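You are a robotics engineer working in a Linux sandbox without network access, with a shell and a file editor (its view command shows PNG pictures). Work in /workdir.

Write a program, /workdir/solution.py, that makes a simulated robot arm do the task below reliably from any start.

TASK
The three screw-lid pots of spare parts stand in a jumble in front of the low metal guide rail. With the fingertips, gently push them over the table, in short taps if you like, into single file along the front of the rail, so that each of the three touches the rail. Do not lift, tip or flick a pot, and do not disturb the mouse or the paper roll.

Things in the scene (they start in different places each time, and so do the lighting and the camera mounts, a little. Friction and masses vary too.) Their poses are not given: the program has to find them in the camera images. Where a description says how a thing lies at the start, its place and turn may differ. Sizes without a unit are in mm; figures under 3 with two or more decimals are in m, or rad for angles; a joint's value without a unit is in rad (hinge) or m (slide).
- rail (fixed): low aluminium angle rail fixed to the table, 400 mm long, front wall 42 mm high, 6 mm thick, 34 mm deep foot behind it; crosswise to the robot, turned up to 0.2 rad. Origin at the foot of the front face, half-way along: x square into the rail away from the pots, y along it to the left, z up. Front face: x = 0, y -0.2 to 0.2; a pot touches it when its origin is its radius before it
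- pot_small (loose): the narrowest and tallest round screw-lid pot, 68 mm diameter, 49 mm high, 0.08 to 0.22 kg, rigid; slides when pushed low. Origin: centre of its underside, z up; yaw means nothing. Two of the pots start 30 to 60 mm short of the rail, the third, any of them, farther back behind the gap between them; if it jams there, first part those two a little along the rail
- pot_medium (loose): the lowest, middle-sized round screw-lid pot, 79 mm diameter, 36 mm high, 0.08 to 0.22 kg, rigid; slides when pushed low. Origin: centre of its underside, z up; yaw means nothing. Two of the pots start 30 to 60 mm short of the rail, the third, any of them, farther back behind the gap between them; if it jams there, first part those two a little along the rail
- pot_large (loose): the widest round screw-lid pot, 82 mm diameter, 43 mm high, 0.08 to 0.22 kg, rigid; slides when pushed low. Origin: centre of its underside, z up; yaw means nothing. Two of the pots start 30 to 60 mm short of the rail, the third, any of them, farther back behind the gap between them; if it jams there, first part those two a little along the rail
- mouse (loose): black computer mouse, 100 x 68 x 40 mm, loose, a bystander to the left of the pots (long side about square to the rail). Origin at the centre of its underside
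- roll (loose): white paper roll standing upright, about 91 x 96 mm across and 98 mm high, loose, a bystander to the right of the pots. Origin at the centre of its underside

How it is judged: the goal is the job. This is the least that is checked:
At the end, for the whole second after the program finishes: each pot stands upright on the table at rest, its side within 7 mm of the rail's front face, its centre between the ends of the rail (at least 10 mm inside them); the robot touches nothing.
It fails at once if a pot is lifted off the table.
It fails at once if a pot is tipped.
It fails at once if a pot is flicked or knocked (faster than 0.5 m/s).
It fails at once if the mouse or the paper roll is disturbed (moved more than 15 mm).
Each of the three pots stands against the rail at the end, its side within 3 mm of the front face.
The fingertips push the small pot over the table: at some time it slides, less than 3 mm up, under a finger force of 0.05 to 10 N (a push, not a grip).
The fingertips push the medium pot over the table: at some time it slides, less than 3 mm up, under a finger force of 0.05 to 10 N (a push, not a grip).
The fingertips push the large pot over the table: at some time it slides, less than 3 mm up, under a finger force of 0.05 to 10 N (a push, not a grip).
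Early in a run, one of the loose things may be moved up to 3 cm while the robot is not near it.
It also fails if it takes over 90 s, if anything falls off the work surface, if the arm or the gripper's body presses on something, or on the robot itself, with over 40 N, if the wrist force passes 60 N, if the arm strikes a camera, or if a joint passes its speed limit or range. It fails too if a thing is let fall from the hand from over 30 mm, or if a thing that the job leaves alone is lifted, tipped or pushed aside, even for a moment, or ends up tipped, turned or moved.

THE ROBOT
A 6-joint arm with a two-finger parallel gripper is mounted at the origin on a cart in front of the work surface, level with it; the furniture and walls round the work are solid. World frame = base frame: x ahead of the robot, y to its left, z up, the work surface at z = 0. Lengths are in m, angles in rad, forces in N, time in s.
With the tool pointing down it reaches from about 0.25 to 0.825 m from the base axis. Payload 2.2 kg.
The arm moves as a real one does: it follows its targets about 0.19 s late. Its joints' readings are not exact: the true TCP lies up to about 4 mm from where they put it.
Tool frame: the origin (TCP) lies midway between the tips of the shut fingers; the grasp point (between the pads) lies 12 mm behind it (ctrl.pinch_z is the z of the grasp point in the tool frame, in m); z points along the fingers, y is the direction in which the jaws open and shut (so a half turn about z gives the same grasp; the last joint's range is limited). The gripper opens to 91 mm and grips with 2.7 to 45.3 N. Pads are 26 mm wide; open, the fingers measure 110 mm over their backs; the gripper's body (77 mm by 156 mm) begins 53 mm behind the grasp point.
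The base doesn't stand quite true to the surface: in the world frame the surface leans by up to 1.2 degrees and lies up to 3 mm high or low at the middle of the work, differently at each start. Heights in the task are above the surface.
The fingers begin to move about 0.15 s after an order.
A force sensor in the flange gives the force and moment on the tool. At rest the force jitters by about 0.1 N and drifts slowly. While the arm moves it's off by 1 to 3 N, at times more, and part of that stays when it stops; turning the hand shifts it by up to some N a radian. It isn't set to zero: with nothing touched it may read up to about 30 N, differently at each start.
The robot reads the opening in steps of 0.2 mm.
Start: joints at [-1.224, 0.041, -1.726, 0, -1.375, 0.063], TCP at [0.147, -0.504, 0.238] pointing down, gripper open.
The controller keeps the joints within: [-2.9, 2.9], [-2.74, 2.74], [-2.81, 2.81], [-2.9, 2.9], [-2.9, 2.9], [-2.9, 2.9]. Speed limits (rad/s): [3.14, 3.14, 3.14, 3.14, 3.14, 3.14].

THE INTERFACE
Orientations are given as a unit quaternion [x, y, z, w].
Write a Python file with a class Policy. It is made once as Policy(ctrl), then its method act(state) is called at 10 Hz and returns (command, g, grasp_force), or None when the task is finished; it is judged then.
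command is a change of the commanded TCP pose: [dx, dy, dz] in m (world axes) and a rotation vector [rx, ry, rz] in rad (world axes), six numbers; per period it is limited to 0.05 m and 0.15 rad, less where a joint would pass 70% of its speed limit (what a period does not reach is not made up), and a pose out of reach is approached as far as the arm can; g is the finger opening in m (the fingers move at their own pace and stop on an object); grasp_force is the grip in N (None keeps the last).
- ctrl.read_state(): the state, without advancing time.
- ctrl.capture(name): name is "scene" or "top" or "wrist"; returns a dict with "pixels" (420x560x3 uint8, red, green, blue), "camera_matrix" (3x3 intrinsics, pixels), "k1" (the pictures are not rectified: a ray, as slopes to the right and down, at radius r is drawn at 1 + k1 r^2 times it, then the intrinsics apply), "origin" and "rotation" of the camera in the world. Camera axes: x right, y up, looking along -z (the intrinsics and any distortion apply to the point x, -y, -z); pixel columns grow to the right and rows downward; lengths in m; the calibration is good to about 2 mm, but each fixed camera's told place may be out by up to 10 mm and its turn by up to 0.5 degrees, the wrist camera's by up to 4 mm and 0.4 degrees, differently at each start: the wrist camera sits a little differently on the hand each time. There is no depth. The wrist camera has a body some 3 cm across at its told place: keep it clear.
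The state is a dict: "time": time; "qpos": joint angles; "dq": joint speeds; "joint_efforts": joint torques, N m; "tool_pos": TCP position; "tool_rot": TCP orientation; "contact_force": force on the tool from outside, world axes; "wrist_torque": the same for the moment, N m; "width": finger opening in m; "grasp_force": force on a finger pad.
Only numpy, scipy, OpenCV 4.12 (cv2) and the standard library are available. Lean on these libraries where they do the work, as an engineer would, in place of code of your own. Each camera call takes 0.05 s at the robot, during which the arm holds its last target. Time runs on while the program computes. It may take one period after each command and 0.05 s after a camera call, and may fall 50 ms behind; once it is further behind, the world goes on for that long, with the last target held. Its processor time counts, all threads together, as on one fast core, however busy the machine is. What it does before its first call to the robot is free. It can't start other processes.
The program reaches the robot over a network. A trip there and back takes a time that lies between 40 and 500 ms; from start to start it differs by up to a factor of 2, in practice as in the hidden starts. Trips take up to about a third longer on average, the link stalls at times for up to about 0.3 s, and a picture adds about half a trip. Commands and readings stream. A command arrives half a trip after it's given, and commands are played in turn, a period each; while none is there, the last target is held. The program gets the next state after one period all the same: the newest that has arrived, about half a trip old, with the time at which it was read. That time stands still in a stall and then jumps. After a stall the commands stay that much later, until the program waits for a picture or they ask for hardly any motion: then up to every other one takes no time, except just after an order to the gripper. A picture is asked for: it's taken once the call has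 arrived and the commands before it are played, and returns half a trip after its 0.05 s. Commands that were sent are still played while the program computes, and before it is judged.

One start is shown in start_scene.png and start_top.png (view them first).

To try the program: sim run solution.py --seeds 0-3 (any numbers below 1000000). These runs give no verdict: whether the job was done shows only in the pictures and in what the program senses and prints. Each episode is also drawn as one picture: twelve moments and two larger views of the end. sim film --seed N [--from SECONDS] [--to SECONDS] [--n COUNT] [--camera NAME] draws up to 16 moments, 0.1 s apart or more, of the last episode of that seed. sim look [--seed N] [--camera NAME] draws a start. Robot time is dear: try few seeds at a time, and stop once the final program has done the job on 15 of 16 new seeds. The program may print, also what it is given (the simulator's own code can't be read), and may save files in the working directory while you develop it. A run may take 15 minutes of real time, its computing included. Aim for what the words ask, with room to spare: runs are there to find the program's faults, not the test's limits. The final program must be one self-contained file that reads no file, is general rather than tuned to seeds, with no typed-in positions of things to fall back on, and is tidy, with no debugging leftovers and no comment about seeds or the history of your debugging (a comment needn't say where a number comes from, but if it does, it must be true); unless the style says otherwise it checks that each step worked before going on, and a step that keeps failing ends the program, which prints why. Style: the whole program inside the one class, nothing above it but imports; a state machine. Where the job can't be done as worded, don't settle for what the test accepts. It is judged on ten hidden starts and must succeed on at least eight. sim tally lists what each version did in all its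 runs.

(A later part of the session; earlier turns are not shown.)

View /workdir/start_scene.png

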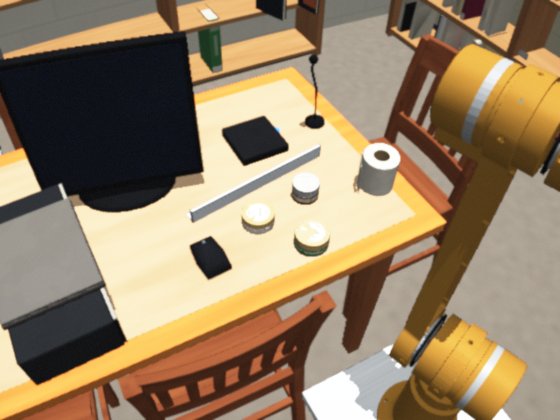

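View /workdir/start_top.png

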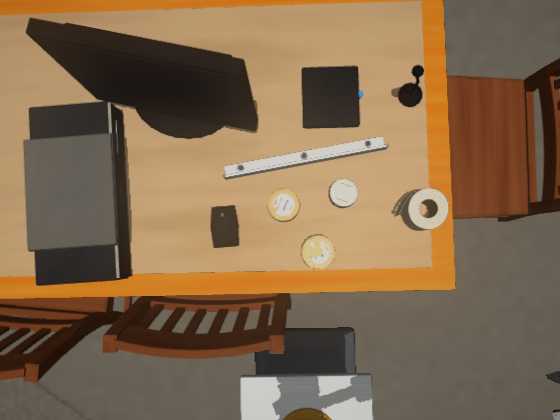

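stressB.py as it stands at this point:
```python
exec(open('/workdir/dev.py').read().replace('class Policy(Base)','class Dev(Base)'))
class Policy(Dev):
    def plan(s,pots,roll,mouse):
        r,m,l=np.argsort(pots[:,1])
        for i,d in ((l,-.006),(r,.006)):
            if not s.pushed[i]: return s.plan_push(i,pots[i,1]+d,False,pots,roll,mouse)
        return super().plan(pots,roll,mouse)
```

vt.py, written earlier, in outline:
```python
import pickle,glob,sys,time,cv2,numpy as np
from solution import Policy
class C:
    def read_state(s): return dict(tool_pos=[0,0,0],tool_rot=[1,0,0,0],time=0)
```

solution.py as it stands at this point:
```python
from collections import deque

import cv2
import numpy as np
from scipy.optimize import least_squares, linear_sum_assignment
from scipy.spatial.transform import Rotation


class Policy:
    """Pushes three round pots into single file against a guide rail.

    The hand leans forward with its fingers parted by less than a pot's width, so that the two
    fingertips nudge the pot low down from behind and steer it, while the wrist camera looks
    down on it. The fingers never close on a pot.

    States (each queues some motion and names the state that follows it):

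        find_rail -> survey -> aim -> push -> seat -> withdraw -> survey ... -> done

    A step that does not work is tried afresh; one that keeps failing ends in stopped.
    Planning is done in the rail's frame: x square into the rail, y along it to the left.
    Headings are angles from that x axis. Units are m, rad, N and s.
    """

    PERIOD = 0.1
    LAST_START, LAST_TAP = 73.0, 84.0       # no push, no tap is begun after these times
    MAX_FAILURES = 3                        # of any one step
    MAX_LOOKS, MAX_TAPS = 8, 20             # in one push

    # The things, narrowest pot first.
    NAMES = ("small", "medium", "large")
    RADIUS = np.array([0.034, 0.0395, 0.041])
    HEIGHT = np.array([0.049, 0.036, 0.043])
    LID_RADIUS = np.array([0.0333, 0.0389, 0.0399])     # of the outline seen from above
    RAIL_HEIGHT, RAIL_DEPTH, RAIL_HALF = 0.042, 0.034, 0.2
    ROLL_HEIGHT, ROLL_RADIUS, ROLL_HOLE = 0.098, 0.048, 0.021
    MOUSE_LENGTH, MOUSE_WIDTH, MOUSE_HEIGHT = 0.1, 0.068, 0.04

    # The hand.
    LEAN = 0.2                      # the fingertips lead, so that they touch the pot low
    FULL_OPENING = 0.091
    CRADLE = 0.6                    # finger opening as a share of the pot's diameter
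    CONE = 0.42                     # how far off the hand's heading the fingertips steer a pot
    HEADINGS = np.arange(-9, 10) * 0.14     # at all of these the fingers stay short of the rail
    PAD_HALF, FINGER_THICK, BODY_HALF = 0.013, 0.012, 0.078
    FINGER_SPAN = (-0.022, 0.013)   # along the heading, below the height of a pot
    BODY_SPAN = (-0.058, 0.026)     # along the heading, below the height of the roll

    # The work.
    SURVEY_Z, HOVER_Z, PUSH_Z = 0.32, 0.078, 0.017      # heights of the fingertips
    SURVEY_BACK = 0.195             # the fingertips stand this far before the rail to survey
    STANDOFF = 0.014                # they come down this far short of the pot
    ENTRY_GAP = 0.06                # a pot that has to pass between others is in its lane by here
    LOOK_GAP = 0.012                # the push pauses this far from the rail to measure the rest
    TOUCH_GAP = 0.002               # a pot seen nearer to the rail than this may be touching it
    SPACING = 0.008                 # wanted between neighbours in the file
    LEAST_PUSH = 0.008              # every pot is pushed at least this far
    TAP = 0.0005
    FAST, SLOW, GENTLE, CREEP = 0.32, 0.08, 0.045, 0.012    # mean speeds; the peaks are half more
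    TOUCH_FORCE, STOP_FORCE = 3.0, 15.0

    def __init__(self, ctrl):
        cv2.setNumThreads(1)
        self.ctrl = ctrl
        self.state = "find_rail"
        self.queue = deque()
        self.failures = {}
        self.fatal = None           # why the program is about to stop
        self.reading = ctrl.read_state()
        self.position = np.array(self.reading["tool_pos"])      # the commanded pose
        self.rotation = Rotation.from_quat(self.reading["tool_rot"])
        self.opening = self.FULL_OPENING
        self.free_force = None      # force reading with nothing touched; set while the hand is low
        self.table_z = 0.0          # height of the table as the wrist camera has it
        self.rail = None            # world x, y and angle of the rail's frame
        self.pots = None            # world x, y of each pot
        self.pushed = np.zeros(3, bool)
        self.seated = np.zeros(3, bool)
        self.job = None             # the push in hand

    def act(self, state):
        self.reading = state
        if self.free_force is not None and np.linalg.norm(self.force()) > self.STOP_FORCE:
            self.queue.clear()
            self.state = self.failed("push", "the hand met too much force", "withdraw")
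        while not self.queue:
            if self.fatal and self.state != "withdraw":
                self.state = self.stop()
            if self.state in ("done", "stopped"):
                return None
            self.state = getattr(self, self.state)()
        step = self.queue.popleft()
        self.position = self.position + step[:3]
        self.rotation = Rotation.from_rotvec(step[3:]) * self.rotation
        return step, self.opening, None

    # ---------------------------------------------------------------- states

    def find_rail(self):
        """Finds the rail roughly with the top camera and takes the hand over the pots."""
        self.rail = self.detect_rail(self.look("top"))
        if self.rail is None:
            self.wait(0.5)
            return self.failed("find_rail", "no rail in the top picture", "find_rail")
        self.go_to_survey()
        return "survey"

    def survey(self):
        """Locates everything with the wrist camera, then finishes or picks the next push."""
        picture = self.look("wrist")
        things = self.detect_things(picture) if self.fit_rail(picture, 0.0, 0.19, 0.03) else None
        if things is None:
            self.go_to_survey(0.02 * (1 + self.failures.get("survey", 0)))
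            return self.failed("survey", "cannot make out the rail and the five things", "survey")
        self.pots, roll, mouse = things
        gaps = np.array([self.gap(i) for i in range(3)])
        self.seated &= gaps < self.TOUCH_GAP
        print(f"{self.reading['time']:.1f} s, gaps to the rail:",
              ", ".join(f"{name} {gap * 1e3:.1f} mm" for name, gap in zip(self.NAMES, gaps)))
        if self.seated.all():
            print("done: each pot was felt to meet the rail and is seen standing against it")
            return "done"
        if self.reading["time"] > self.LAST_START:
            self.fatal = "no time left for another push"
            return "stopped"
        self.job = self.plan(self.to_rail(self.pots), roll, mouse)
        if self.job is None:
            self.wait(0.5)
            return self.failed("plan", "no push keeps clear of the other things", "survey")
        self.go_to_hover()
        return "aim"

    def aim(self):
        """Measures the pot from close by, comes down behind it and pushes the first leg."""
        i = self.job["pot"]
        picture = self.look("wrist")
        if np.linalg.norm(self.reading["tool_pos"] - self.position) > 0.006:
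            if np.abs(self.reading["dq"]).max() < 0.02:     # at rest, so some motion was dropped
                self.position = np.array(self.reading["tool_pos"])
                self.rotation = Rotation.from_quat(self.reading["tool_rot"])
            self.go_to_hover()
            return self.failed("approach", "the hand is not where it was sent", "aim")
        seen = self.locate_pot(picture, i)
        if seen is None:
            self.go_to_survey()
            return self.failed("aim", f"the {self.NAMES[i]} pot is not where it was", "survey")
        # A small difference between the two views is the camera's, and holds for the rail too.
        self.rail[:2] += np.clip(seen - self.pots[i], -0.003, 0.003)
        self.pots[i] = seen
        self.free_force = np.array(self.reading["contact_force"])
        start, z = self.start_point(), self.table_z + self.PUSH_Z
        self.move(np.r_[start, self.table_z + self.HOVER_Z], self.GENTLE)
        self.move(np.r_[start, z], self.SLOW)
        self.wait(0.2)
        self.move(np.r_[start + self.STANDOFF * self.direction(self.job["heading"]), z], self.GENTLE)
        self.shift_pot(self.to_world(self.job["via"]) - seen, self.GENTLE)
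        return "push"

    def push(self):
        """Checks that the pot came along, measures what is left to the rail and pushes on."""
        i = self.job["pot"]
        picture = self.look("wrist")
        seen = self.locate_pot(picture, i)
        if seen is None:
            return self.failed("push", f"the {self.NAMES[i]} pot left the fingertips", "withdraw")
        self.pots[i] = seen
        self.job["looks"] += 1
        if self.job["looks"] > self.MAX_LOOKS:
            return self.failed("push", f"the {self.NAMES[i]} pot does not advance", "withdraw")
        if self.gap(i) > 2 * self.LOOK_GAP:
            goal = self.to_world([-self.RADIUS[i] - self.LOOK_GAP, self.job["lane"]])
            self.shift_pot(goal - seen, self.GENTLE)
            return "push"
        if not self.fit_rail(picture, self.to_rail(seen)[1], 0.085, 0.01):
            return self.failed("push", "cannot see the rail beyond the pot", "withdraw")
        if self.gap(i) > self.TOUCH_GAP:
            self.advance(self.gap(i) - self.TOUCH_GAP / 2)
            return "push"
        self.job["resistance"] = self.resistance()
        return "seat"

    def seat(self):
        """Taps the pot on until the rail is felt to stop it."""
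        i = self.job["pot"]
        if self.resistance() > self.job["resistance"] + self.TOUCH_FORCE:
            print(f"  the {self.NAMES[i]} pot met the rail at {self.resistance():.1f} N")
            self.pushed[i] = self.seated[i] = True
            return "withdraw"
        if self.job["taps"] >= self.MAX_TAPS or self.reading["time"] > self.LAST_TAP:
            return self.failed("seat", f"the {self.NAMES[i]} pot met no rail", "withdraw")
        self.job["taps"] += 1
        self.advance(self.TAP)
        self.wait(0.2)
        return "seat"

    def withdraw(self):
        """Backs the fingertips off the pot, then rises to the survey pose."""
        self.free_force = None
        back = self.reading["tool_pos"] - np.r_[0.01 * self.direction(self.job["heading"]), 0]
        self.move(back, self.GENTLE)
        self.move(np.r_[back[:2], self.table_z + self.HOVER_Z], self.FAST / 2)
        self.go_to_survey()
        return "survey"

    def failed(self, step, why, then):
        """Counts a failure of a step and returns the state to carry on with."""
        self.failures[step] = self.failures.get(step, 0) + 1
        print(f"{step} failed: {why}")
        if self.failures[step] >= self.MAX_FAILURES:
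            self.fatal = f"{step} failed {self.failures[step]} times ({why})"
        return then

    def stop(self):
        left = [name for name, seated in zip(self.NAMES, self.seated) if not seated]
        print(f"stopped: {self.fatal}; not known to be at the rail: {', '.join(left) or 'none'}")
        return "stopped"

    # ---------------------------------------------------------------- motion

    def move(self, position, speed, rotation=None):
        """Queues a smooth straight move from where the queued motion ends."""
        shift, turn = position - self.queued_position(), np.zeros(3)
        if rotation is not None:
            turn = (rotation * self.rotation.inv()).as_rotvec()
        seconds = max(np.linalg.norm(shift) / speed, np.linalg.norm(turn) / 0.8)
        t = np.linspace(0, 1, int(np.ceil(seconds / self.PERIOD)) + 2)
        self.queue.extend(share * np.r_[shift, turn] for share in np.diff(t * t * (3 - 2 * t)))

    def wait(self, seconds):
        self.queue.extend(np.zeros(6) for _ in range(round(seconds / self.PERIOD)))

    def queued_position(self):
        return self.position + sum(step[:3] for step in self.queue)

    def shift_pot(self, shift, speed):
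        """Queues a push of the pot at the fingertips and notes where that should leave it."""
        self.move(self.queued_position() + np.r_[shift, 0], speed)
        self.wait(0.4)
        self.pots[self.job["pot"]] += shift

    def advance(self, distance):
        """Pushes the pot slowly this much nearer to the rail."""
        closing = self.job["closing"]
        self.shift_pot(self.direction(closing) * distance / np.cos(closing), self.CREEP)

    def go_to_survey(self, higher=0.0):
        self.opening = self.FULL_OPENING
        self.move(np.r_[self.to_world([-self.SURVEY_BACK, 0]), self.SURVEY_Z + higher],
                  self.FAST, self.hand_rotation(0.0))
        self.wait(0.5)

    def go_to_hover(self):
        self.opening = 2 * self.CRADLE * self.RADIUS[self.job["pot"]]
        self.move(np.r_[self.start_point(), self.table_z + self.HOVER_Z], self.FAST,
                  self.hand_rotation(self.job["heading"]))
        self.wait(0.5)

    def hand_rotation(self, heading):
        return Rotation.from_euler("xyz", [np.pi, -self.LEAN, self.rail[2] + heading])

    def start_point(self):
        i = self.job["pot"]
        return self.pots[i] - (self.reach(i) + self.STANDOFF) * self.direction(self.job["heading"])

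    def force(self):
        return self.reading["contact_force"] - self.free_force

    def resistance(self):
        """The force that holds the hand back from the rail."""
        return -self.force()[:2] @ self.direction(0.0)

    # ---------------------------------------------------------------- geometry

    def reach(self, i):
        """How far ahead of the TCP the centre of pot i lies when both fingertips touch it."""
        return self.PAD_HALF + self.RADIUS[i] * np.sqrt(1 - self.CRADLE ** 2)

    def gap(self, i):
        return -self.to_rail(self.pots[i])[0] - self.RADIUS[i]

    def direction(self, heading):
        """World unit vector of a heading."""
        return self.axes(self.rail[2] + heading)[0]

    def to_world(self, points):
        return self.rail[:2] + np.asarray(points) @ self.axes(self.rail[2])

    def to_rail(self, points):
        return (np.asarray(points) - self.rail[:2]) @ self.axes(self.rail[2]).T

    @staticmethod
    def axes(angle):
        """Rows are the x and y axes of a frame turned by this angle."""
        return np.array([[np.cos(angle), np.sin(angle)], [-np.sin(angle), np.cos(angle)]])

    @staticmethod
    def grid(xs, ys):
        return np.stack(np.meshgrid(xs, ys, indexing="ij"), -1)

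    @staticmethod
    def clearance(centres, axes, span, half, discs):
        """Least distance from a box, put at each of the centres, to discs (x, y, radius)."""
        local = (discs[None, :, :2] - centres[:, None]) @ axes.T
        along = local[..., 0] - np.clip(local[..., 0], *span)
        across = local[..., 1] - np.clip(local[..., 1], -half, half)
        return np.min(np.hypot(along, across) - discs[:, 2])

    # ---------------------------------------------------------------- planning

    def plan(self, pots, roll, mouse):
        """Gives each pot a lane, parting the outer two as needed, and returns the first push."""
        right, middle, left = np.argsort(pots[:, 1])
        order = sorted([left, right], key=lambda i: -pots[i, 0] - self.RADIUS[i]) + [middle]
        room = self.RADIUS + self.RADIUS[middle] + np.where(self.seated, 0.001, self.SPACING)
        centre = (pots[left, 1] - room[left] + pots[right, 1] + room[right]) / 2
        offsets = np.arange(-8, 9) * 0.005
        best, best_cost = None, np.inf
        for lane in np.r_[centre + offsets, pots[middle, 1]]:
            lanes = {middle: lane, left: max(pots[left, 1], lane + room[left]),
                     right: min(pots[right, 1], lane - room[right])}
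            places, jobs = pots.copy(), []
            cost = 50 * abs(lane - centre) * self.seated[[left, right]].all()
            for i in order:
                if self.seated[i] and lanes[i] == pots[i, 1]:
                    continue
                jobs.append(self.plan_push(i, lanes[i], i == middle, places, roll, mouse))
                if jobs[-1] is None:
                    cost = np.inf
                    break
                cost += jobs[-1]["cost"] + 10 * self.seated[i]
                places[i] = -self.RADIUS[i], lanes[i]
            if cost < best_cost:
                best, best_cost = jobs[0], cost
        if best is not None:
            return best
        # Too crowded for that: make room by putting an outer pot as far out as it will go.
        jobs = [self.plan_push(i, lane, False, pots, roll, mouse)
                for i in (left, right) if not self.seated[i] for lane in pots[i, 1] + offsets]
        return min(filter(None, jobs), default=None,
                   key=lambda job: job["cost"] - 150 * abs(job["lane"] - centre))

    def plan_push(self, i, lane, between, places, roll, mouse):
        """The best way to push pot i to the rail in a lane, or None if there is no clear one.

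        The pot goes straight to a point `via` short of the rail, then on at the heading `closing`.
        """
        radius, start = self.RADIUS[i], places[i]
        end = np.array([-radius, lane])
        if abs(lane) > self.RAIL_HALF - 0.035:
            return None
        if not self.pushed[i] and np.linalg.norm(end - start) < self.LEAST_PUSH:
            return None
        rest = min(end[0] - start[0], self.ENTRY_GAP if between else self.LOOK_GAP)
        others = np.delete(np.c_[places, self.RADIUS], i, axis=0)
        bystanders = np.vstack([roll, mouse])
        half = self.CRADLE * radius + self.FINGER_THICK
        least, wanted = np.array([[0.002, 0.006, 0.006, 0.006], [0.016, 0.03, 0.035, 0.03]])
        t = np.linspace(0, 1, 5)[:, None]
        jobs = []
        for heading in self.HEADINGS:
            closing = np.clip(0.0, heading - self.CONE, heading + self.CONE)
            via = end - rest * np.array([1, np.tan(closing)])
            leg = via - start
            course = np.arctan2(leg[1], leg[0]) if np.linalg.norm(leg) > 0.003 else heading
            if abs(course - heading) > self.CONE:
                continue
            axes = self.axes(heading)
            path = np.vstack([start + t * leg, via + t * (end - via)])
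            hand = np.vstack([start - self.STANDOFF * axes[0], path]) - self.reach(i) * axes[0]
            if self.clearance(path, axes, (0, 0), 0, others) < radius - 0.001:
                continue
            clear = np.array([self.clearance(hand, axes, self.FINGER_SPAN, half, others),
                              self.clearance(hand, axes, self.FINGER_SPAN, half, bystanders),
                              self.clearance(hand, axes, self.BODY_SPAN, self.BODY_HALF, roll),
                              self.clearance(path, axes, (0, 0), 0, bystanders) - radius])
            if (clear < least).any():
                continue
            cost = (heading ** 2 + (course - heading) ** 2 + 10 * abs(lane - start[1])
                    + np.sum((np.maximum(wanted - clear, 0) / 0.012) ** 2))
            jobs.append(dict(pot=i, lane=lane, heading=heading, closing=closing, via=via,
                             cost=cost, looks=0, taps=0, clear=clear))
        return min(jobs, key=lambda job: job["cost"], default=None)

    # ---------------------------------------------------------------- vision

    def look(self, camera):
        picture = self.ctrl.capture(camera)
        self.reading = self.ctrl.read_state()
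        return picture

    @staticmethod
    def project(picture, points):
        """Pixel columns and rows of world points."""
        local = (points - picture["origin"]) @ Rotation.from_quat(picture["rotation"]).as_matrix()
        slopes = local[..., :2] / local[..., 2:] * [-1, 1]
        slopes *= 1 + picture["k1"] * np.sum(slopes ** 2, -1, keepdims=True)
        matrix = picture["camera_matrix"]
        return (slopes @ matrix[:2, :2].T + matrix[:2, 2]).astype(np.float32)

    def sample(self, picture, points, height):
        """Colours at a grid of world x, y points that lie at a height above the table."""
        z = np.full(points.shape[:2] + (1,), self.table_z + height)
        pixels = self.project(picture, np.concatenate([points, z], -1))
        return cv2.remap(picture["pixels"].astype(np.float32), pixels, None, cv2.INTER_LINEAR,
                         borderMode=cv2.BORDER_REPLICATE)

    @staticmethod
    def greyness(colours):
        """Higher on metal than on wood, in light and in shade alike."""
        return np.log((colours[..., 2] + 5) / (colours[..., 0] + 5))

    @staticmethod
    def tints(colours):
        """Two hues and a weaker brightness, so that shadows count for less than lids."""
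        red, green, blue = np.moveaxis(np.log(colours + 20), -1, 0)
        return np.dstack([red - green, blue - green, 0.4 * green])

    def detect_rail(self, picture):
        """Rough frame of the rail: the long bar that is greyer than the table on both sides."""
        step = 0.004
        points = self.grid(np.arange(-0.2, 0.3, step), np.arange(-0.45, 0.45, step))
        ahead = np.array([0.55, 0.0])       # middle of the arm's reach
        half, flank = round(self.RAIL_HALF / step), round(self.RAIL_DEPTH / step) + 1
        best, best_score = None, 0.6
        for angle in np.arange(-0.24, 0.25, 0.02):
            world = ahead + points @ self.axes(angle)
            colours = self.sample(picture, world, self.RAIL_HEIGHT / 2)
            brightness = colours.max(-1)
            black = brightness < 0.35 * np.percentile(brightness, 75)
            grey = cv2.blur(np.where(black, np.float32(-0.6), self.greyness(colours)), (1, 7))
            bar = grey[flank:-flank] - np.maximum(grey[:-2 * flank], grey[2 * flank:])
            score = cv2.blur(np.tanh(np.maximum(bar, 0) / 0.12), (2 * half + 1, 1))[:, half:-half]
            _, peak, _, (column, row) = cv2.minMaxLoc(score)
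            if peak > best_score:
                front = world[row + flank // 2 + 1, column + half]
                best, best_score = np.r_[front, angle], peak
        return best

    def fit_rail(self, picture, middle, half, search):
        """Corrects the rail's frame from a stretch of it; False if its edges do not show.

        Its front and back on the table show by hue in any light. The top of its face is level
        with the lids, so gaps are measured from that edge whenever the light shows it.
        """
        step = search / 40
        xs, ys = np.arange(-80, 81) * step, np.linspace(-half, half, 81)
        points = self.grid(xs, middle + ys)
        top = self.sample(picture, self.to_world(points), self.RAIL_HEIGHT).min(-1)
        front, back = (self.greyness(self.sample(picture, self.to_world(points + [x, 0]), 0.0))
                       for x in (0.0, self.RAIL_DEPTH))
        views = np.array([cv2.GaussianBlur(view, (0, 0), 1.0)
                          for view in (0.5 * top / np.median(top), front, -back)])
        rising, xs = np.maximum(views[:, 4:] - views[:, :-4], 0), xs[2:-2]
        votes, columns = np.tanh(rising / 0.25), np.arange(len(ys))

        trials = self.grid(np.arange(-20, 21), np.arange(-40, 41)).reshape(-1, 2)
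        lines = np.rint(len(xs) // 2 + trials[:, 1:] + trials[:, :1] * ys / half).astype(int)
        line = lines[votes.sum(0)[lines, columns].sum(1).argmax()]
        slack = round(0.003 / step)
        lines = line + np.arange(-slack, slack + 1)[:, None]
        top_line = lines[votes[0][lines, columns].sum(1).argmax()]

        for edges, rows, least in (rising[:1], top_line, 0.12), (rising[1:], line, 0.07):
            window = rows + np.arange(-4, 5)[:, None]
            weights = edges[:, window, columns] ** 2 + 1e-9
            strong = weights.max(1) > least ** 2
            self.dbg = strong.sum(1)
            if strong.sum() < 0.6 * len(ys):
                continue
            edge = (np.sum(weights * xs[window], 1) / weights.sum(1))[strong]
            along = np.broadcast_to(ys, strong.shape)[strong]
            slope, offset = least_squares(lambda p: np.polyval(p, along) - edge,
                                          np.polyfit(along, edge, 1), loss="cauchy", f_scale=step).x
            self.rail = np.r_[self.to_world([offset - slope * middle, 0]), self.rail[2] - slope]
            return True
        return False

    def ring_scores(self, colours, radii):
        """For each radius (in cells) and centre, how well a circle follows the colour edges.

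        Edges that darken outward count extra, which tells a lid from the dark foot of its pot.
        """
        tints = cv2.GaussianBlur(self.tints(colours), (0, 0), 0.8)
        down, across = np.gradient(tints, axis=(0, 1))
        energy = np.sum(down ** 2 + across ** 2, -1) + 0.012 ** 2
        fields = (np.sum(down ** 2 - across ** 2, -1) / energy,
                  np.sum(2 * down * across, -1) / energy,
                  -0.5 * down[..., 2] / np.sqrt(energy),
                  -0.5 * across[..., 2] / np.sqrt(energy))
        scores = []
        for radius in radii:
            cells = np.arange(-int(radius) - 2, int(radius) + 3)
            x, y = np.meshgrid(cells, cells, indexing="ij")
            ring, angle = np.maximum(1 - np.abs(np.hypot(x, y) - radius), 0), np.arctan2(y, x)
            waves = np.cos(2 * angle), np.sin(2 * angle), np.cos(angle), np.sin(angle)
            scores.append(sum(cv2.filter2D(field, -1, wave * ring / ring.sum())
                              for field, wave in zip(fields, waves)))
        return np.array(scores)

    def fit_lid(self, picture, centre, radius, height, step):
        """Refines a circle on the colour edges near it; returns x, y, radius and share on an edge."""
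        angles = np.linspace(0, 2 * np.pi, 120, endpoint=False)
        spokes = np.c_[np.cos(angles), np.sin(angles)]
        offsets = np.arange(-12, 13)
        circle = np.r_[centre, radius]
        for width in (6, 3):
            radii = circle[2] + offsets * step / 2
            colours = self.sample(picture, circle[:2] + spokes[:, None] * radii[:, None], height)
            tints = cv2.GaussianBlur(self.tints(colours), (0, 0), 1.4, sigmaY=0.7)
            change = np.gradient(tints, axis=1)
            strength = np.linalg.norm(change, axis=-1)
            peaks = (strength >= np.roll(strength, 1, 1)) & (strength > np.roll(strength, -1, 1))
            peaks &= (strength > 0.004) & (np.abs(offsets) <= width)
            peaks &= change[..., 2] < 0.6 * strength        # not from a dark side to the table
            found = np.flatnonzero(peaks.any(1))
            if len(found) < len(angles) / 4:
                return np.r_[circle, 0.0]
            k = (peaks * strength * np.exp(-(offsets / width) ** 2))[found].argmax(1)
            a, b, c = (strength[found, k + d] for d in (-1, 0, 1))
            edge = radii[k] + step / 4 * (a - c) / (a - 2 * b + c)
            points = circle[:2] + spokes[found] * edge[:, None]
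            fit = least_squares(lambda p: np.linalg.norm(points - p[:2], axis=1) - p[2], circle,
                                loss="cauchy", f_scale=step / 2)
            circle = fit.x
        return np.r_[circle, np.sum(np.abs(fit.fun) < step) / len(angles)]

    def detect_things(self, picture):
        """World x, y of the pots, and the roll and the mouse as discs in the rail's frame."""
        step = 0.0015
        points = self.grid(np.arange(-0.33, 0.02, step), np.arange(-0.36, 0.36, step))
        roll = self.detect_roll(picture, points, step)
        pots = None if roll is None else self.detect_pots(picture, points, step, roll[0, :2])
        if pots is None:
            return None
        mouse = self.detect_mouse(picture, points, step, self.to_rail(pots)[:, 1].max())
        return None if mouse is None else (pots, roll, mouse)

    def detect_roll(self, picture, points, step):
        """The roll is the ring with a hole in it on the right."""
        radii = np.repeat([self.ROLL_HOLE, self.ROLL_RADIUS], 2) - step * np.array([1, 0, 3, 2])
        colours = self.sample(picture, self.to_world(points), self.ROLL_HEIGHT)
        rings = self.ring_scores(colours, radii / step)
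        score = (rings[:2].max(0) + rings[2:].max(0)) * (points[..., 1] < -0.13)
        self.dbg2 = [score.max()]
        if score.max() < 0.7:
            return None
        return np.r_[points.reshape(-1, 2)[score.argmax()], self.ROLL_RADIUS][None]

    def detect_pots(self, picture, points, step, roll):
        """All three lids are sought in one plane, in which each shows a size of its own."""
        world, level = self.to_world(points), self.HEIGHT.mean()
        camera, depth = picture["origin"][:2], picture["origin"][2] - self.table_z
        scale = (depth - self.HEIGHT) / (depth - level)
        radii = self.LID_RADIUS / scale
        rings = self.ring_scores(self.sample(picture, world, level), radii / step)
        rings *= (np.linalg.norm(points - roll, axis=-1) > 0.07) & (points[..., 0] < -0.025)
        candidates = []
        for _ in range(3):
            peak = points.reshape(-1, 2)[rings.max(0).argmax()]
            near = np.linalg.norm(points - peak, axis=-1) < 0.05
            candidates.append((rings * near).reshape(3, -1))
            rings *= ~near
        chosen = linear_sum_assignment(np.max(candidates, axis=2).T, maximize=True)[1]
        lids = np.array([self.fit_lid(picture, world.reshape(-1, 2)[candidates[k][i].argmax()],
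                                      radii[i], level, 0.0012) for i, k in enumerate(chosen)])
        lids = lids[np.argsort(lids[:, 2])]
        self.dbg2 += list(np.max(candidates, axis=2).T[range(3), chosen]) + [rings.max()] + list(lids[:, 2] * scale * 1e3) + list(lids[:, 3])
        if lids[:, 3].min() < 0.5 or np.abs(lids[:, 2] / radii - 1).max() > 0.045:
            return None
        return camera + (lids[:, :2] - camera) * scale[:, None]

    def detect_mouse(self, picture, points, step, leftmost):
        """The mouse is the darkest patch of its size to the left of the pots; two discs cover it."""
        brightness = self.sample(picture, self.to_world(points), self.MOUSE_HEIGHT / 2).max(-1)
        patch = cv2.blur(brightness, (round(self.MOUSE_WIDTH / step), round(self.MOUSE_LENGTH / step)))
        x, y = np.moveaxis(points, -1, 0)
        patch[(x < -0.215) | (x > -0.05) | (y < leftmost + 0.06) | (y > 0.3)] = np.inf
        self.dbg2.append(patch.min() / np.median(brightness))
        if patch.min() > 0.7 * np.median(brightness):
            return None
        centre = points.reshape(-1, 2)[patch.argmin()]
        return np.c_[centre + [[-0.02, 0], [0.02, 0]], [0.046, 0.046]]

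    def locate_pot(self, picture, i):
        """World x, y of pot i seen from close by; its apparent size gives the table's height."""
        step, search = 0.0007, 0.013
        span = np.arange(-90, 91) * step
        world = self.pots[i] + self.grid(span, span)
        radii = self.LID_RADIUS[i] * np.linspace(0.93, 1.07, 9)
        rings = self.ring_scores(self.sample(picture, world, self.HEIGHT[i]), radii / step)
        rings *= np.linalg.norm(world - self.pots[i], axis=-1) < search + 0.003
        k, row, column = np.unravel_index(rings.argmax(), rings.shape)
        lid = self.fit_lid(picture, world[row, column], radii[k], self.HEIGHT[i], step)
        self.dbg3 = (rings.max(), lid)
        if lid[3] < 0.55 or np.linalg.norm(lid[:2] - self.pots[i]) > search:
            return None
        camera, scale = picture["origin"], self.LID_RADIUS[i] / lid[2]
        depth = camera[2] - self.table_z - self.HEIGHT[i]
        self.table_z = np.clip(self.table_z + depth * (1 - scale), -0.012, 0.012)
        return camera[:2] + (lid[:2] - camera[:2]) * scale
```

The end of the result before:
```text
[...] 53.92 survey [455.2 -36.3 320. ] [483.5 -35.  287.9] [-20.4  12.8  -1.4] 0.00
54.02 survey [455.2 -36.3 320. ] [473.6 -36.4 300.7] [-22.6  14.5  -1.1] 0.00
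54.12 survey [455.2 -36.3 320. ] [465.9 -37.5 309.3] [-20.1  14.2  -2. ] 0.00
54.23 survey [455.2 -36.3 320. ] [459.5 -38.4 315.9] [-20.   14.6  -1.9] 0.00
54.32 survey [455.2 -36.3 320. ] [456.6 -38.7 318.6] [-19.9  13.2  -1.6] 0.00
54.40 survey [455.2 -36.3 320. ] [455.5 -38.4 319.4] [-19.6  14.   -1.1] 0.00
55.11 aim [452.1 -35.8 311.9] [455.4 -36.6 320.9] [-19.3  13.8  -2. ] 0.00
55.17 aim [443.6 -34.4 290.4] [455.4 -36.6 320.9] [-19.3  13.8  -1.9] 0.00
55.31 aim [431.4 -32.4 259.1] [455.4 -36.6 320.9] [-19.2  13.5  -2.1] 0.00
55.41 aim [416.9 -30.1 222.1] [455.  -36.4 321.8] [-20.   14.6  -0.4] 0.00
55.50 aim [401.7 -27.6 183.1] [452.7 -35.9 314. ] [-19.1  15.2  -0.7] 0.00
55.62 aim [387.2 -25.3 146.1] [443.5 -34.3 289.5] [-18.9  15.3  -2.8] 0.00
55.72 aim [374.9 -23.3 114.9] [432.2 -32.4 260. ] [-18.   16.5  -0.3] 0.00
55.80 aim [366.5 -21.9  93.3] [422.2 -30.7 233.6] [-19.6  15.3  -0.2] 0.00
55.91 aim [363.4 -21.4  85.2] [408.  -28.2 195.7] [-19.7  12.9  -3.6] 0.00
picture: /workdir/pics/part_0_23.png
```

```bash
cd /workdir; python3 - <<'E'
s=open('solution.py').read()
def rep(a,b):
    global s
    assert s.count(a)==1,a
    s=s.replace(a,b)
rep("MAX_LOOKS, MAX_TAPS = 8, 20             # in one push","MAX_LOOKS = 8                           # in one push\n    MAX_TAPS = 7                            # between two looks")
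rep("        self.queue = deque()\n","        self.queue = deque()        # (pose step, finger opening) for the coming periods\n")
rep("        self.opening = self.FULL_OPENING\n        self.free_force = None ","        self.opening = self.FULL_OPENING                        # for the motion queued next\n        self.free_force = None ")
rep("        step = self.queue.popleft()\n","        step, opening = self.queue.popleft()\n")
rep("        return step, self.opening, None","        return step, opening, None")
rep("        self.queue.extend(share * np.r_[shift, turn] for share in np.diff(t * t * (3 - 2 * t)))","        for share in np.diff(t * t * (3 - 2 * t)):\n            self.queue.append((share * np.r_[shift, turn], self.opening))")
rep("        self.queue.extend(np.zeros(6) for _ in range(round(seconds / self.PERIOD)))","        self.queue.extend([(np.zeros(6), self.opening)] * round(seconds / self.PERIOD))")
rep("for step in self.queue)","for step, _ in self.queue)")
rep('''        self.pots[i] = seen
        self.job["looks"] += 1
''','''        self.pots[i] = seen
        self.job["looks"] += 1
''')
rep('''        self.job["resistance"] = self.resistance()
        return "seat"
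''','''        if self.job["taps"] and self.gap(i) < self.TOUCH_GAP / 2:
            return self.arrived("is sliding along the rail")      # as it does if pushed aslant
        self.job.update(taps=0, resistance=self.resistance())
        return "seat"
''')
rep('''            print(f"  the {self.NAMES[i]} pot met the rail at {self.resistance():.1f} N")
            self.pushed[i] = self.seated[i] = True
            return "withdraw"
        if self.job["taps"] >= self.MAX_TAPS or self.reading["time"] > self.LAST_TAP:
            return self.failed("seat", f"the {self.NAMES[i]} pot met no rail", "withdraw")
''','''            return self.arrived(f"met the rail at {self.resistance():.1f} N")
        if self.reading["time"] > self.LAST_TAP:
            self.fatal = "no time left for another tap"
            return "withdraw"
        if self.job["taps"] >= self.MAX_TAPS:
            return "push"
''')
rep('''stop it."""
        i = self.job["pot"]
''','''stop it, or it is time for another look."""
''')
rep('''        """Backs the fingertips off the pot, then rises to the survey pose."""''','''        """Backs the fingertips off the pot and lifts them clear before they open."""''')
rep('''self.FAST / 2)
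        self.go_to_survey()
''','''self.FAST / 2)
        self.wait(0.2)
        self.go_to_survey()
''')
rep('''    def failed(self''','''    def arrived(self, how):
        i = self.job["pot"]
        print(f"  the {self.NAMES[i]} pot {how}")
        self.pushed[i] = self.seated[i] = True
        return "withdraw"

    def failed(self''')
rep("done: each pot was felt to meet the rail and is seen standing against it","done: all three pots have been pushed to the rail and stand against it")
open('solution.py','w').write(s)
E
sim run stressB.py --seeds 23 | grep -v locate
```

```text
seed 23: ran (64.78 s, 1.78 s of it while the program computed)
  peaks (forces smoothed over 0.04 s; joint_speed as a share of its limit): {'wrist_N': 6.65, 'joint_speed': 0.42}
  printed:
       rail survey True moved 0.2 [81] 
    3.1 s, gaps to the rail: small 198.0 mm, medium 42.4 mm, large 39.9 mm
       rail push True moved 0.9 [81] gap 15.4
       rail push True moved 0.1 [81] gap 0.6
      the medium pot met the rail at 5.1 N
       taps 3
       rail survey True moved 1.2 [81] 
    16.4 s, gaps to the rail: small 194.6 mm, medium -0.0 mm, large 38.9 mm
       rail push True moved 0.2 [81] gap 15.5
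       rail push True moved -0.0 [81] gap 0.8
      the large pot met the rail at 3.6 N
       taps 3
       rail survey True moved 1.1 [81] 
    29.7 s, gaps to the rail: small 193.5 mm, medium -0.4 mm, large 0.1 mm
       pots [[-228.0, 3.0], [-39.0, 72.0], [-41.0, -68.0]] roll [-135. -228.] mouse [-121.  221.] [1.64, 1.24, 1.2, 1.32, 0.53, 33.73, 38.79, 40.42, 1.0, 1.0, 0.96, 0.24]
       job 1 lane 87 head 1.26 cost 1.9 [ 12. 107. 150.  61.]
       rail push True moved -3.3 [68] gap 0.1
       rail push True moved -0.3 [69] gap 0.3
      the medium pot is sliding along the rail
       taps 7
       rail survey True moved 5.5 [81] 
    45.8 s, gaps to the rail: small 194.8 mm, medium -0.2 mm, large 0.3 mm
       pots [[-229.0, 1.0], [-39.0, 89.0], [-41.0, -69.0]] roll [-135. -229.] mouse [-123.  221.] [1.59, 1.25, 1.17, 1.32, 0.53, 33.93, 38.96, 40.64, 0.98, 0.98, 0.98, 0.23]
       job 0 lane 11 head 0.00 cost 0.3 [ 10. 131. 112. 130.]
       rail push True moved -0.3 [81] gap 12.4
       rail push True moved -0.0 [81] gap 1.0
      the small pot met the rail at 4.5 N
       taps 3
       rail survey True moved 1.4 [78] 
    63.2 s, gaps to the rail: small 0.6 mm, medium -0.2 mm, large 0.2 mm
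    done: all three pots have been pushed to the rail and stand against it
    log 6a7103de
seed 23 drawn, picture: /workdir/pics/film_18_23.png
1 run
```

```bash
cd /workdir; python3 - <<'E'
import re
s=open('solution.py').read()
def rep(a,b):
    global s
    assert s.count(a)==1,a
    s=s.replace(a,b)
rep('''        room = self.RADIUS + self.RADIUS[middle] + np.where(self.seated, 0.001, self.SPACING)
''','''        parted = self.seated[[left, right]].all()
        room = self.RADIUS + self.RADIUS[middle] + (-self.SQUEEZE if parted else self.SPACING)
''')
rep("cost = 50 * abs(lane - centre) * self.seated[[left, right]].all()","cost = 50 * abs(lane - centre) if parted else 0.0")
rep("< radius - 0.001:","< radius - 1.5 * self.SQUEEZE:")
rep("    LEAST_PUSH =","    SQUEEZE = 0.002                 # the middle pot may ease a neighbour aside by this much\n    LEAST_PUSH =")
rep("# middle of the arm's reach","# the search is laid about the middle of the arm's reach")
open('mc_sol.py','w').write(s)
rep(", clear=clear","")
s=''.join(l for l in s.splitlines(True) if 'self.dbg' not in l)
open('solution.py','w').write(s)
E
sed 's/^rng=/from mc_sol import Policy\nrng=/' mc.py > mc2.py; python3 mc2.py 300 &
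python3 - <<'E'
from vt import *
rng=np.random.default_rng(1); n=rej=ok=bad=0
for f in sorted(glob.glob('data/r_*')):
    L,T=pickle.load(open(f,'rb')); P=Policy(C())
    for d in L:
        if d['phase']!='aim': continue
        i=d['job']['pot']; P.table_z=d['table_z']; P.pots=d['pots'].copy(); t=P.locate_pot(d,i)
        for m in (.008,.012,.015,.018,.022,.03):
            a=rng.uniform(0,6.28); P.table_z=d['table_z']; P.pots[i]=t+m*np.array([np.cos(a),np.sin(a)]); p=P.locate_pot(d,i)
            if p is None: rej+=1
            elif np.linalg.norm(p-t)<.001: ok+=1
            else: bad+=1; print('bad',f,i,m,(p-t)*1e3,P.table_z)
print(rej,ok,bad)
E
wait; awk 'length>100{print FILENAME": "FNR": "length}' solution.py; sed -n 1,215p solution.py
```

```text
124 62 0
none 1 3 [[-85.0, -89.0], [-220.0, -21.0], [-85.0, 67.0]] [[ -79.6183 -202.3344   48.    ]]
none 1 3 [[-90.0, -88.0], [-99.0, 70.0], [-219.0, -8.0]] [[ -91.259  -202.6076   48.    ]]
2 4
[[  2.6529  27.4369   8.5357  16.3701   0.       3.    ]
 [  5.6954  30.0292  13.6545  26.6987   0.       3.    ]
 [  9.4971  37.4983  28.0988  32.317    0.14     3.    ]
 [ 14.1682  50.2335  33.9258  48.9248   0.28     3.    ]
 [ 17.5329  63.3286  39.774   60.7308   0.42     3.    ]
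 [ 24.104   84.1788  71.5217  82.9927   0.98     3.    ]
 [ 34.4357  93.7259 108.483   92.1347   1.26     4.    ]]
solution.py: 157: 101
solution.py: 513: 102
solution.py: 583: 101
solution.py: 585: 103
from collections import deque

import cv2
import numpy as np
from scipy.optimize import least_squares, linear_sum_assignment
from scipy.spatial.transform import Rotation


class Policy:
    """Pushes three round pots into single file against a guide rail.

    The hand leans forward with its fingers parted by less than a pot's width, so that the two
    fingertips nudge the pot low down from behind and steer it, while the wrist camera looks
    down on it. The fingers never close on a pot.

    States (each queues some motion and names the state that follows it):

        find_rail -> survey -> aim -> push -> seat -> withdraw -> survey ... -> done

    A step that does not work is tried afresh; one that keeps failing ends in stopped.
    Planning is done in the rail's frame: x square into the rail, y along it to the left.
    Headings are angles from that x axis. Units are m, rad, N and s.
    """

    PERIOD = 0.1
    LAST_START, LAST_TAP = 73.0, 84.0       # no push, no tap is begun after these times
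    MAX_FAILURES = 3                        # of any one step
    MAX_LOOKS = 8                           # in one push
    MAX_TAPS = 7                            # between two looks

    # The things, narrowest pot first.
    NAMES = ("small", "medium", "large")
    RADIUS = np.array([0.034, 0.0395, 0.041])
    HEIGHT = np.array([0.049, 0.036, 0.043])
    LID_RADIUS = np.array([0.0333, 0.0389, 0.0399])     # of the outline seen from above
    RAIL_HEIGHT, RAIL_DEPTH, RAIL_HALF = 0.042, 0.034, 0.2
    ROLL_HEIGHT, ROLL_RADIUS, ROLL_HOLE = 0.098, 0.048, 0.021
    MOUSE_LENGTH, MOUSE_WIDTH, MOUSE_HEIGHT = 0.1, 0.068, 0.04

    # The hand.
    LEAN = 0.2                      # the fingertips lead, so that they touch the pot low
    FULL_OPENING = 0.091
    CRADLE = 0.6                    # finger opening as a share of the pot's diameter
    CONE = 0.42                     # how far off the hand's heading the fingertips steer a pot
    HEADINGS = np.arange(-9, 10) * 0.14     # at all of these the fingers stay short of the rail
    PAD_HALF, FINGER_THICK, BODY_HALF = 0.013, 0.012, 0.078
    FINGER_SPAN = (-0.022, 0.013)   # along the heading, below the height of a pot
    BODY_SPAN = (-0.058, 0.026)     # along the heading, below the height of the roll

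    # The work.
    SURVEY_Z, HOVER_Z, PUSH_Z = 0.32, 0.078, 0.017      # heights of the fingertips
    SURVEY_BACK = 0.195             # the fingertips stand this far before the rail to survey
    STANDOFF = 0.014                # they come down this far short of the pot
    ENTRY_GAP = 0.06                # a pot that has to pass between others is in its lane by here
    LOOK_GAP = 0.012                # the push pauses this far from the rail to measure the rest
    TOUCH_GAP = 0.002               # a pot seen nearer to the rail than this may be touching it
    SPACING = 0.008                 # wanted between neighbours in the file
    SQUEEZE = 0.002                 # the middle pot may ease a neighbour aside by this much
    LEAST_PUSH = 0.008              # every pot is pushed at least this far
    TAP = 0.0005
    FAST, SLOW, GENTLE, CREEP = 0.32, 0.08, 0.045, 0.012    # mean speeds; the peaks are half more
    TOUCH_FORCE, STOP_FORCE = 3.0, 15.0

    def __init__(self, ctrl):
        cv2.setNumThreads(1)
        self.ctrl = ctrl
        self.state = "find_rail"
        self.queue = deque()        # (pose step, finger opening) for the coming periods
        self.failures = {}
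        self.fatal = None           # why the program is about to stop
        self.reading = ctrl.read_state()
        self.position = np.array(self.reading["tool_pos"])      # the commanded pose
        self.rotation = Rotation.from_quat(self.reading["tool_rot"])
        self.opening = self.FULL_OPENING                        # for the motion queued next
        self.free_force = None      # force reading with nothing touched; set while the hand is low
        self.table_z = 0.0          # height of the table as the wrist camera has it
        self.rail = None            # world x, y and angle of the rail's frame
        self.pots = None            # world x, y of each pot
        self.pushed = np.zeros(3, bool)
        self.seated = np.zeros(3, bool)
        self.job = None             # the push in hand

    def act(self, state):
        self.reading = state
        if self.free_force is not None and np.linalg.norm(self.force()) > self.STOP_FORCE:
            self.queue.clear()
            self.state = self.failed("push", "the hand met too much force", "withdraw")
        while not self.queue:
            if self.fatal and self.state != "withdraw":
                self.state = self.stop()
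            if self.state in ("done", "stopped"):
                return None
            self.state = getattr(self, self.state)()
        step, opening = self.queue.popleft()
        self.position = self.position + step[:3]
        self.rotation = Rotation.from_rotvec(step[3:]) * self.rotation
        return step, opening, None

    # ---------------------------------------------------------------- states

    def find_rail(self):
        """Finds the rail roughly with the top camera and takes the hand over the pots."""
        self.rail = self.detect_rail(self.look("top"))
        if self.rail is None:
            self.wait(0.5)
            return self.failed("find_rail", "no rail in the top picture", "find_rail")
        self.go_to_survey()
        return "survey"

    def survey(self):
        """Locates everything with the wrist camera, then finishes or picks the next push."""
        picture = self.look("wrist")
        things = self.detect_things(picture) if self.fit_rail(picture, 0.0, 0.19, 0.03) else None
        if things is None:
            self.go_to_survey(0.02 * (1 + self.failures.get("survey", 0)))
            return self.failed("survey", "cannot make out the rail and the five things", "survey")
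        self.pots, roll, mouse = things
        gaps = np.array([self.gap(i) for i in range(3)])
        self.seated &= gaps < self.TOUCH_GAP
        print(f"{self.reading['time']:.1f} s, gaps to the rail:",
              ", ".join(f"{name} {gap * 1e3:.1f} mm" for name, gap in zip(self.NAMES, gaps)))
        if self.seated.all():
            print("done: all three pots have been pushed to the rail and stand against it")
            return "done"
        if self.reading["time"] > self.LAST_START:
            self.fatal = "no time left for another push"
            return "stopped"
        self.job = self.plan(self.to_rail(self.pots), roll, mouse)
        if self.job is None:
            self.wait(0.5)
            return self.failed("plan", "no push keeps clear of the other things", "survey")
        self.go_to_hover()
        return "aim"

    def aim(self):
        """Measures the pot from close by, comes down behind it and pushes the first leg."""
        i = self.job["pot"]
        picture = self.look("wrist")
        if np.linalg.norm(self.reading["tool_pos"] - self.position) > 0.006:
            if np.abs(self.reading["dq"]).max() < 0.02:     # at rest, so some motion was dropped
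                self.position = np.array(self.reading["tool_pos"])
                self.rotation = Rotation.from_quat(self.reading["tool_rot"])
            self.go_to_hover()
            return self.failed("approach", "the hand is not where it was sent", "aim")
        seen = self.locate_pot(picture, i)
        if seen is None:
            self.go_to_survey()
            return self.failed("aim", f"the {self.NAMES[i]} pot is not where it was", "survey")
        # A small difference between the two views is the camera's, and holds for the rail too.
        self.rail[:2] += np.clip(seen - self.pots[i], -0.003, 0.003)
        self.pots[i] = seen
        self.free_force = np.array(self.reading["contact_force"])
        start, z = self.start_point(), self.table_z + self.PUSH_Z
        self.move(np.r_[start, self.table_z + self.HOVER_Z], self.GENTLE)
        self.move(np.r_[start, z], self.SLOW)
        self.wait(0.2)
        self.move(np.r_[start + self.STANDOFF * self.direction(self.job["heading"]), z], self.GENTLE)
        self.shift_pot(self.to_world(self.job["via"]) - seen, self.GENTLE)
        return "push"

    def push(self):
        """Checks that the pot came along, measures what is left to the rail and pushes on."""
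        i = self.job["pot"]
        picture = self.look("wrist")
        seen = self.locate_pot(picture, i)
        if seen is None:
            return self.failed("push", f"the {self.NAMES[i]} pot left the fingertips", "withdraw")
        self.pots[i] = seen
        self.job["looks"] += 1
        if self.job["looks"] > self.MAX_LOOKS:
            return self.failed("push", f"the {self.NAMES[i]} pot does not advance", "withdraw")
        if self.gap(i) > 2 * self.LOOK_GAP:
            goal = self.to_world([-self.RADIUS[i] - self.LOOK_GAP, self.job["lane"]])
            self.shift_pot(goal - seen, self.GENTLE)
            return "push"
        if not self.fit_rail(picture, self.to_rail(seen)[1], 0.085, 0.01):
            return self.failed("push", "cannot see the rail beyond the pot", "withdraw")
        if self.gap(i) > self.TOUCH_GAP:
            self.advance(self.gap(i) - self.TOUCH_GAP / 2)
            return "push"
        if self.job["taps"] and self.gap(i) < self.TOUCH_GAP / 2:
            return self.arrived("is sliding along the rail")      # as it does if pushed aslant
        self.job.update(taps=0, resistance=self.resistance())
        return "seat"

    def seat(self):
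        """Taps the pot on until the rail is felt to stop it, or it is time for another look."""
        if self.resistance() > self.job["resistance"] + self.TOUCH_FORCE:
            return self.arrived(f"met the rail at {self.resistance():.1f} N")
        if self.reading["time"] > self.LAST_TAP:
            self.fatal = "no time left for another tap"
            return "withdraw"
        if self.job["taps"] >= self.MAX_TAPS:
            return "push"
        self.job["taps"] += 1
        self.advance(self.TAP)
        self.wait(0.2)
        return "seat"

    def withdraw(self):
        """Backs the fingertips off the pot and lifts them clear before they open."""
        self.free_force = None
        back = self.reading["tool_pos"] - np.r_[0.01 * self.direction(self.job["heading"]), 0]
        self.move(back, self.GENTLE)
        self.move(np.r_[back[:2], self.table_z + self.HOVER_Z], self.FAST / 2)
        self.wait(0.2)
        self.go_to_survey()
        return "survey"

    def arrived(self, how):
        i = self.job["pot"]
        print(f"  the {self.NAMES[i]} pot {how}")
        self.pushed[i] = self.seated[i] = True
        return "withdraw"
```

```bash
cd /workdir; python3 - <<'E'
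s=open('solution.py').read()
def rep(a,b):
    global s
    assert s.count(a)==1,a
    s=s.replace(a,b)
rep('''        self.move(np.r_[start + self.STANDOFF * self.direction(self.job["heading"]), z], self.GENTLE)
''','''        touching = start + self.STANDOFF * self.direction(self.job["heading"])
        self.move(np.r_[touching, z], self.GENTLE)
''')
rep("Refines a circle on the colour edges near it; returns x, y, radius and share on an edge.","Refines a circle on nearby colour edges; returns x, y, radius and share on an edge.")
rep("The mouse is the darkest patch of its size to the left of the pots; two discs cover it.","The mouse is the darkest patch of its size left of the pots; two discs cover it.")
rep('''        patch = cv2.blur(brightness, (round(self.MOUSE_WIDTH / step), round(self.MOUSE_LENGTH / step)))
''','''        size = round(self.MOUSE_WIDTH / step), round(self.MOUSE_LENGTH / step)
        patch = cv2.blur(brightness, size)
''')
open('solution.py','w').write(s)
E
md5sum solution.py; sim run solution.py --seeds 1001-1004
cat > ends.py <<'E'
import sys,glob,os,cv2,numpy as np
rows=[]
for s in sys.argv[1:]:
    f=max(glob.glob(f'pics/film_*_{s}.png'),key=os.path.getmtime); im=cv2.imread(f)
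    t=np.hstack([cv2.resize(im[:225,:300],(400,300)),cv2.resize(im[450:675,900:],(400,300)),cv2.resize(im[675:975,:600],(600,300)),cv2.resize(im[780:990,790:1110],(457,300))])
    cv2.putText(t,s,(5,290),0,.8,(0,255,0),2); rows.append(t)
cv2.imwrite('m.png',np.vstack(rows))
E
python3 ends.py 1001 1002 1003 1004
```

View /workdir/m.png

```text
19545be98b90a8129ef28b11ff67afdb  solution.py
seed 1001: ran (51.89 s, 1.56 s of it while the program computed)
  peaks (forces smoothed over 0.04 s; joint_speed as a share of its limit): {'wrist_N': 6.38, 'joint_speed': 0.32}
  printed:
    3.2 s, gaps to the rail: small 175.2 mm, medium 51.3 mm, large 51.7 mm
      the medium pot met the rail at 4.2 N
    16.9 s, gaps to the rail: small 177.1 mm, medium -0.1 mm, large 52.7 mm
      the large pot met the rail at 5.7 N
    32.3 s, gaps to the rail: small 176.1 mm, medium -0.3 mm, large -0.1 mm
      the small pot met the rail at 3.9 N
    50.2 s, gaps to the rail: small 0.2 mm, medium -0.2 mm, large 0.1 mm
    done: all three pots have been pushed to the rail and stand against it
seed 1002: ran (51.12 s, 1.59 s of it while the program computed)
  peaks (forces smoothed over 0.04 s; joint_speed as a share of its limit): {'wrist_N': 5.6, 'joint_speed': 0.4}
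  printed:
    3.5 s, gaps to the rail: small 43.1 mm, medium 48.4 mm, large 181.7 mm
      the small pot met the rail at 4.0 N
    16.9 s, gaps to the rail: small 0.3 mm, medium 47.7 mm, large 179.6 mm
      the medium pot met the rail at 5.6 N
    31.3 s, gaps to the rail: small 0.5 mm, medium -0.3 mm, large 180.6 mm
      the large pot met the rail at 5.2 N
    49.5 s, gaps to the rail: small 0.4 mm, medium -0.2 mm, large 0.1 mm
    done: all three pots have been pushed to the rail and stand against it
seed 1003: ran (51.03 s, 1.63 s of it while the program computed)
  peaks (forces smoothed over 0.04 s; joint_speed as a share of its limit): {'wrist_N': 6.0, 'joint_speed': 0.34}
  printed:
    3.3 s, gaps to the rail: small 39.6 mm, medium 172.6 mm, large 37.8 mm
      the large pot met the rail at 5.9 N
    17.6 s, gaps to the rail: small 39.6 mm, medium 172.4 mm, large 0.2 mm
      the small pot met the rail at 5.9 N
    32.1 s, gaps to the rail: small 0.2 mm, medium 173.2 mm, large 0.2 mm
      the medium pot met the rail at 4.9 N
    49.4 s, gaps to the rail: small 0.4 mm, medium 0.1 mm, large 0.2 mm
    done: all three pots have been pushed to the rail and stand against it
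seed 1004: ran (50.23 s, 1.54 s of it while the program computed)
  peaks (forces smoothed over 0.04 s; joint_speed as a share of its limit): {'wrist_N': 5.69, 'joint_speed': 0.36}
  printed:
    3.2 s, gaps to the rail: small 48.2 mm, medium 190.4 mm, large 48.5 mm
      the small pot met the rail at 3.7 N
    16.7 s, gaps to the rail: small 0.4 mm, medium 188.4 mm, large 47.6 mm
      the large pot met the rail at 4.5 N
    31.3 s, gaps to the rail: small 0.4 mm, medium 189.4 mm, large 0.0 mm
      the medium pot met the rail at 4.7 N
    48.7 s, gaps to the rail: small 0.4 mm, medium 0.2 mm, large -0.0 mm
    done: all three pots have been pushed to the rail and stand against it
seed 1001 drawn, picture: /workdir/pics/film_22_1001.png
seed 1002 drawn, picture: /workdir/pics/film_22_1002.png
seed 1003 drawn, picture: /workdir/pics/film_22_1003.png
seed 1004 drawn, picture: /workdir/pics/film_22_1004.png
4 run
```

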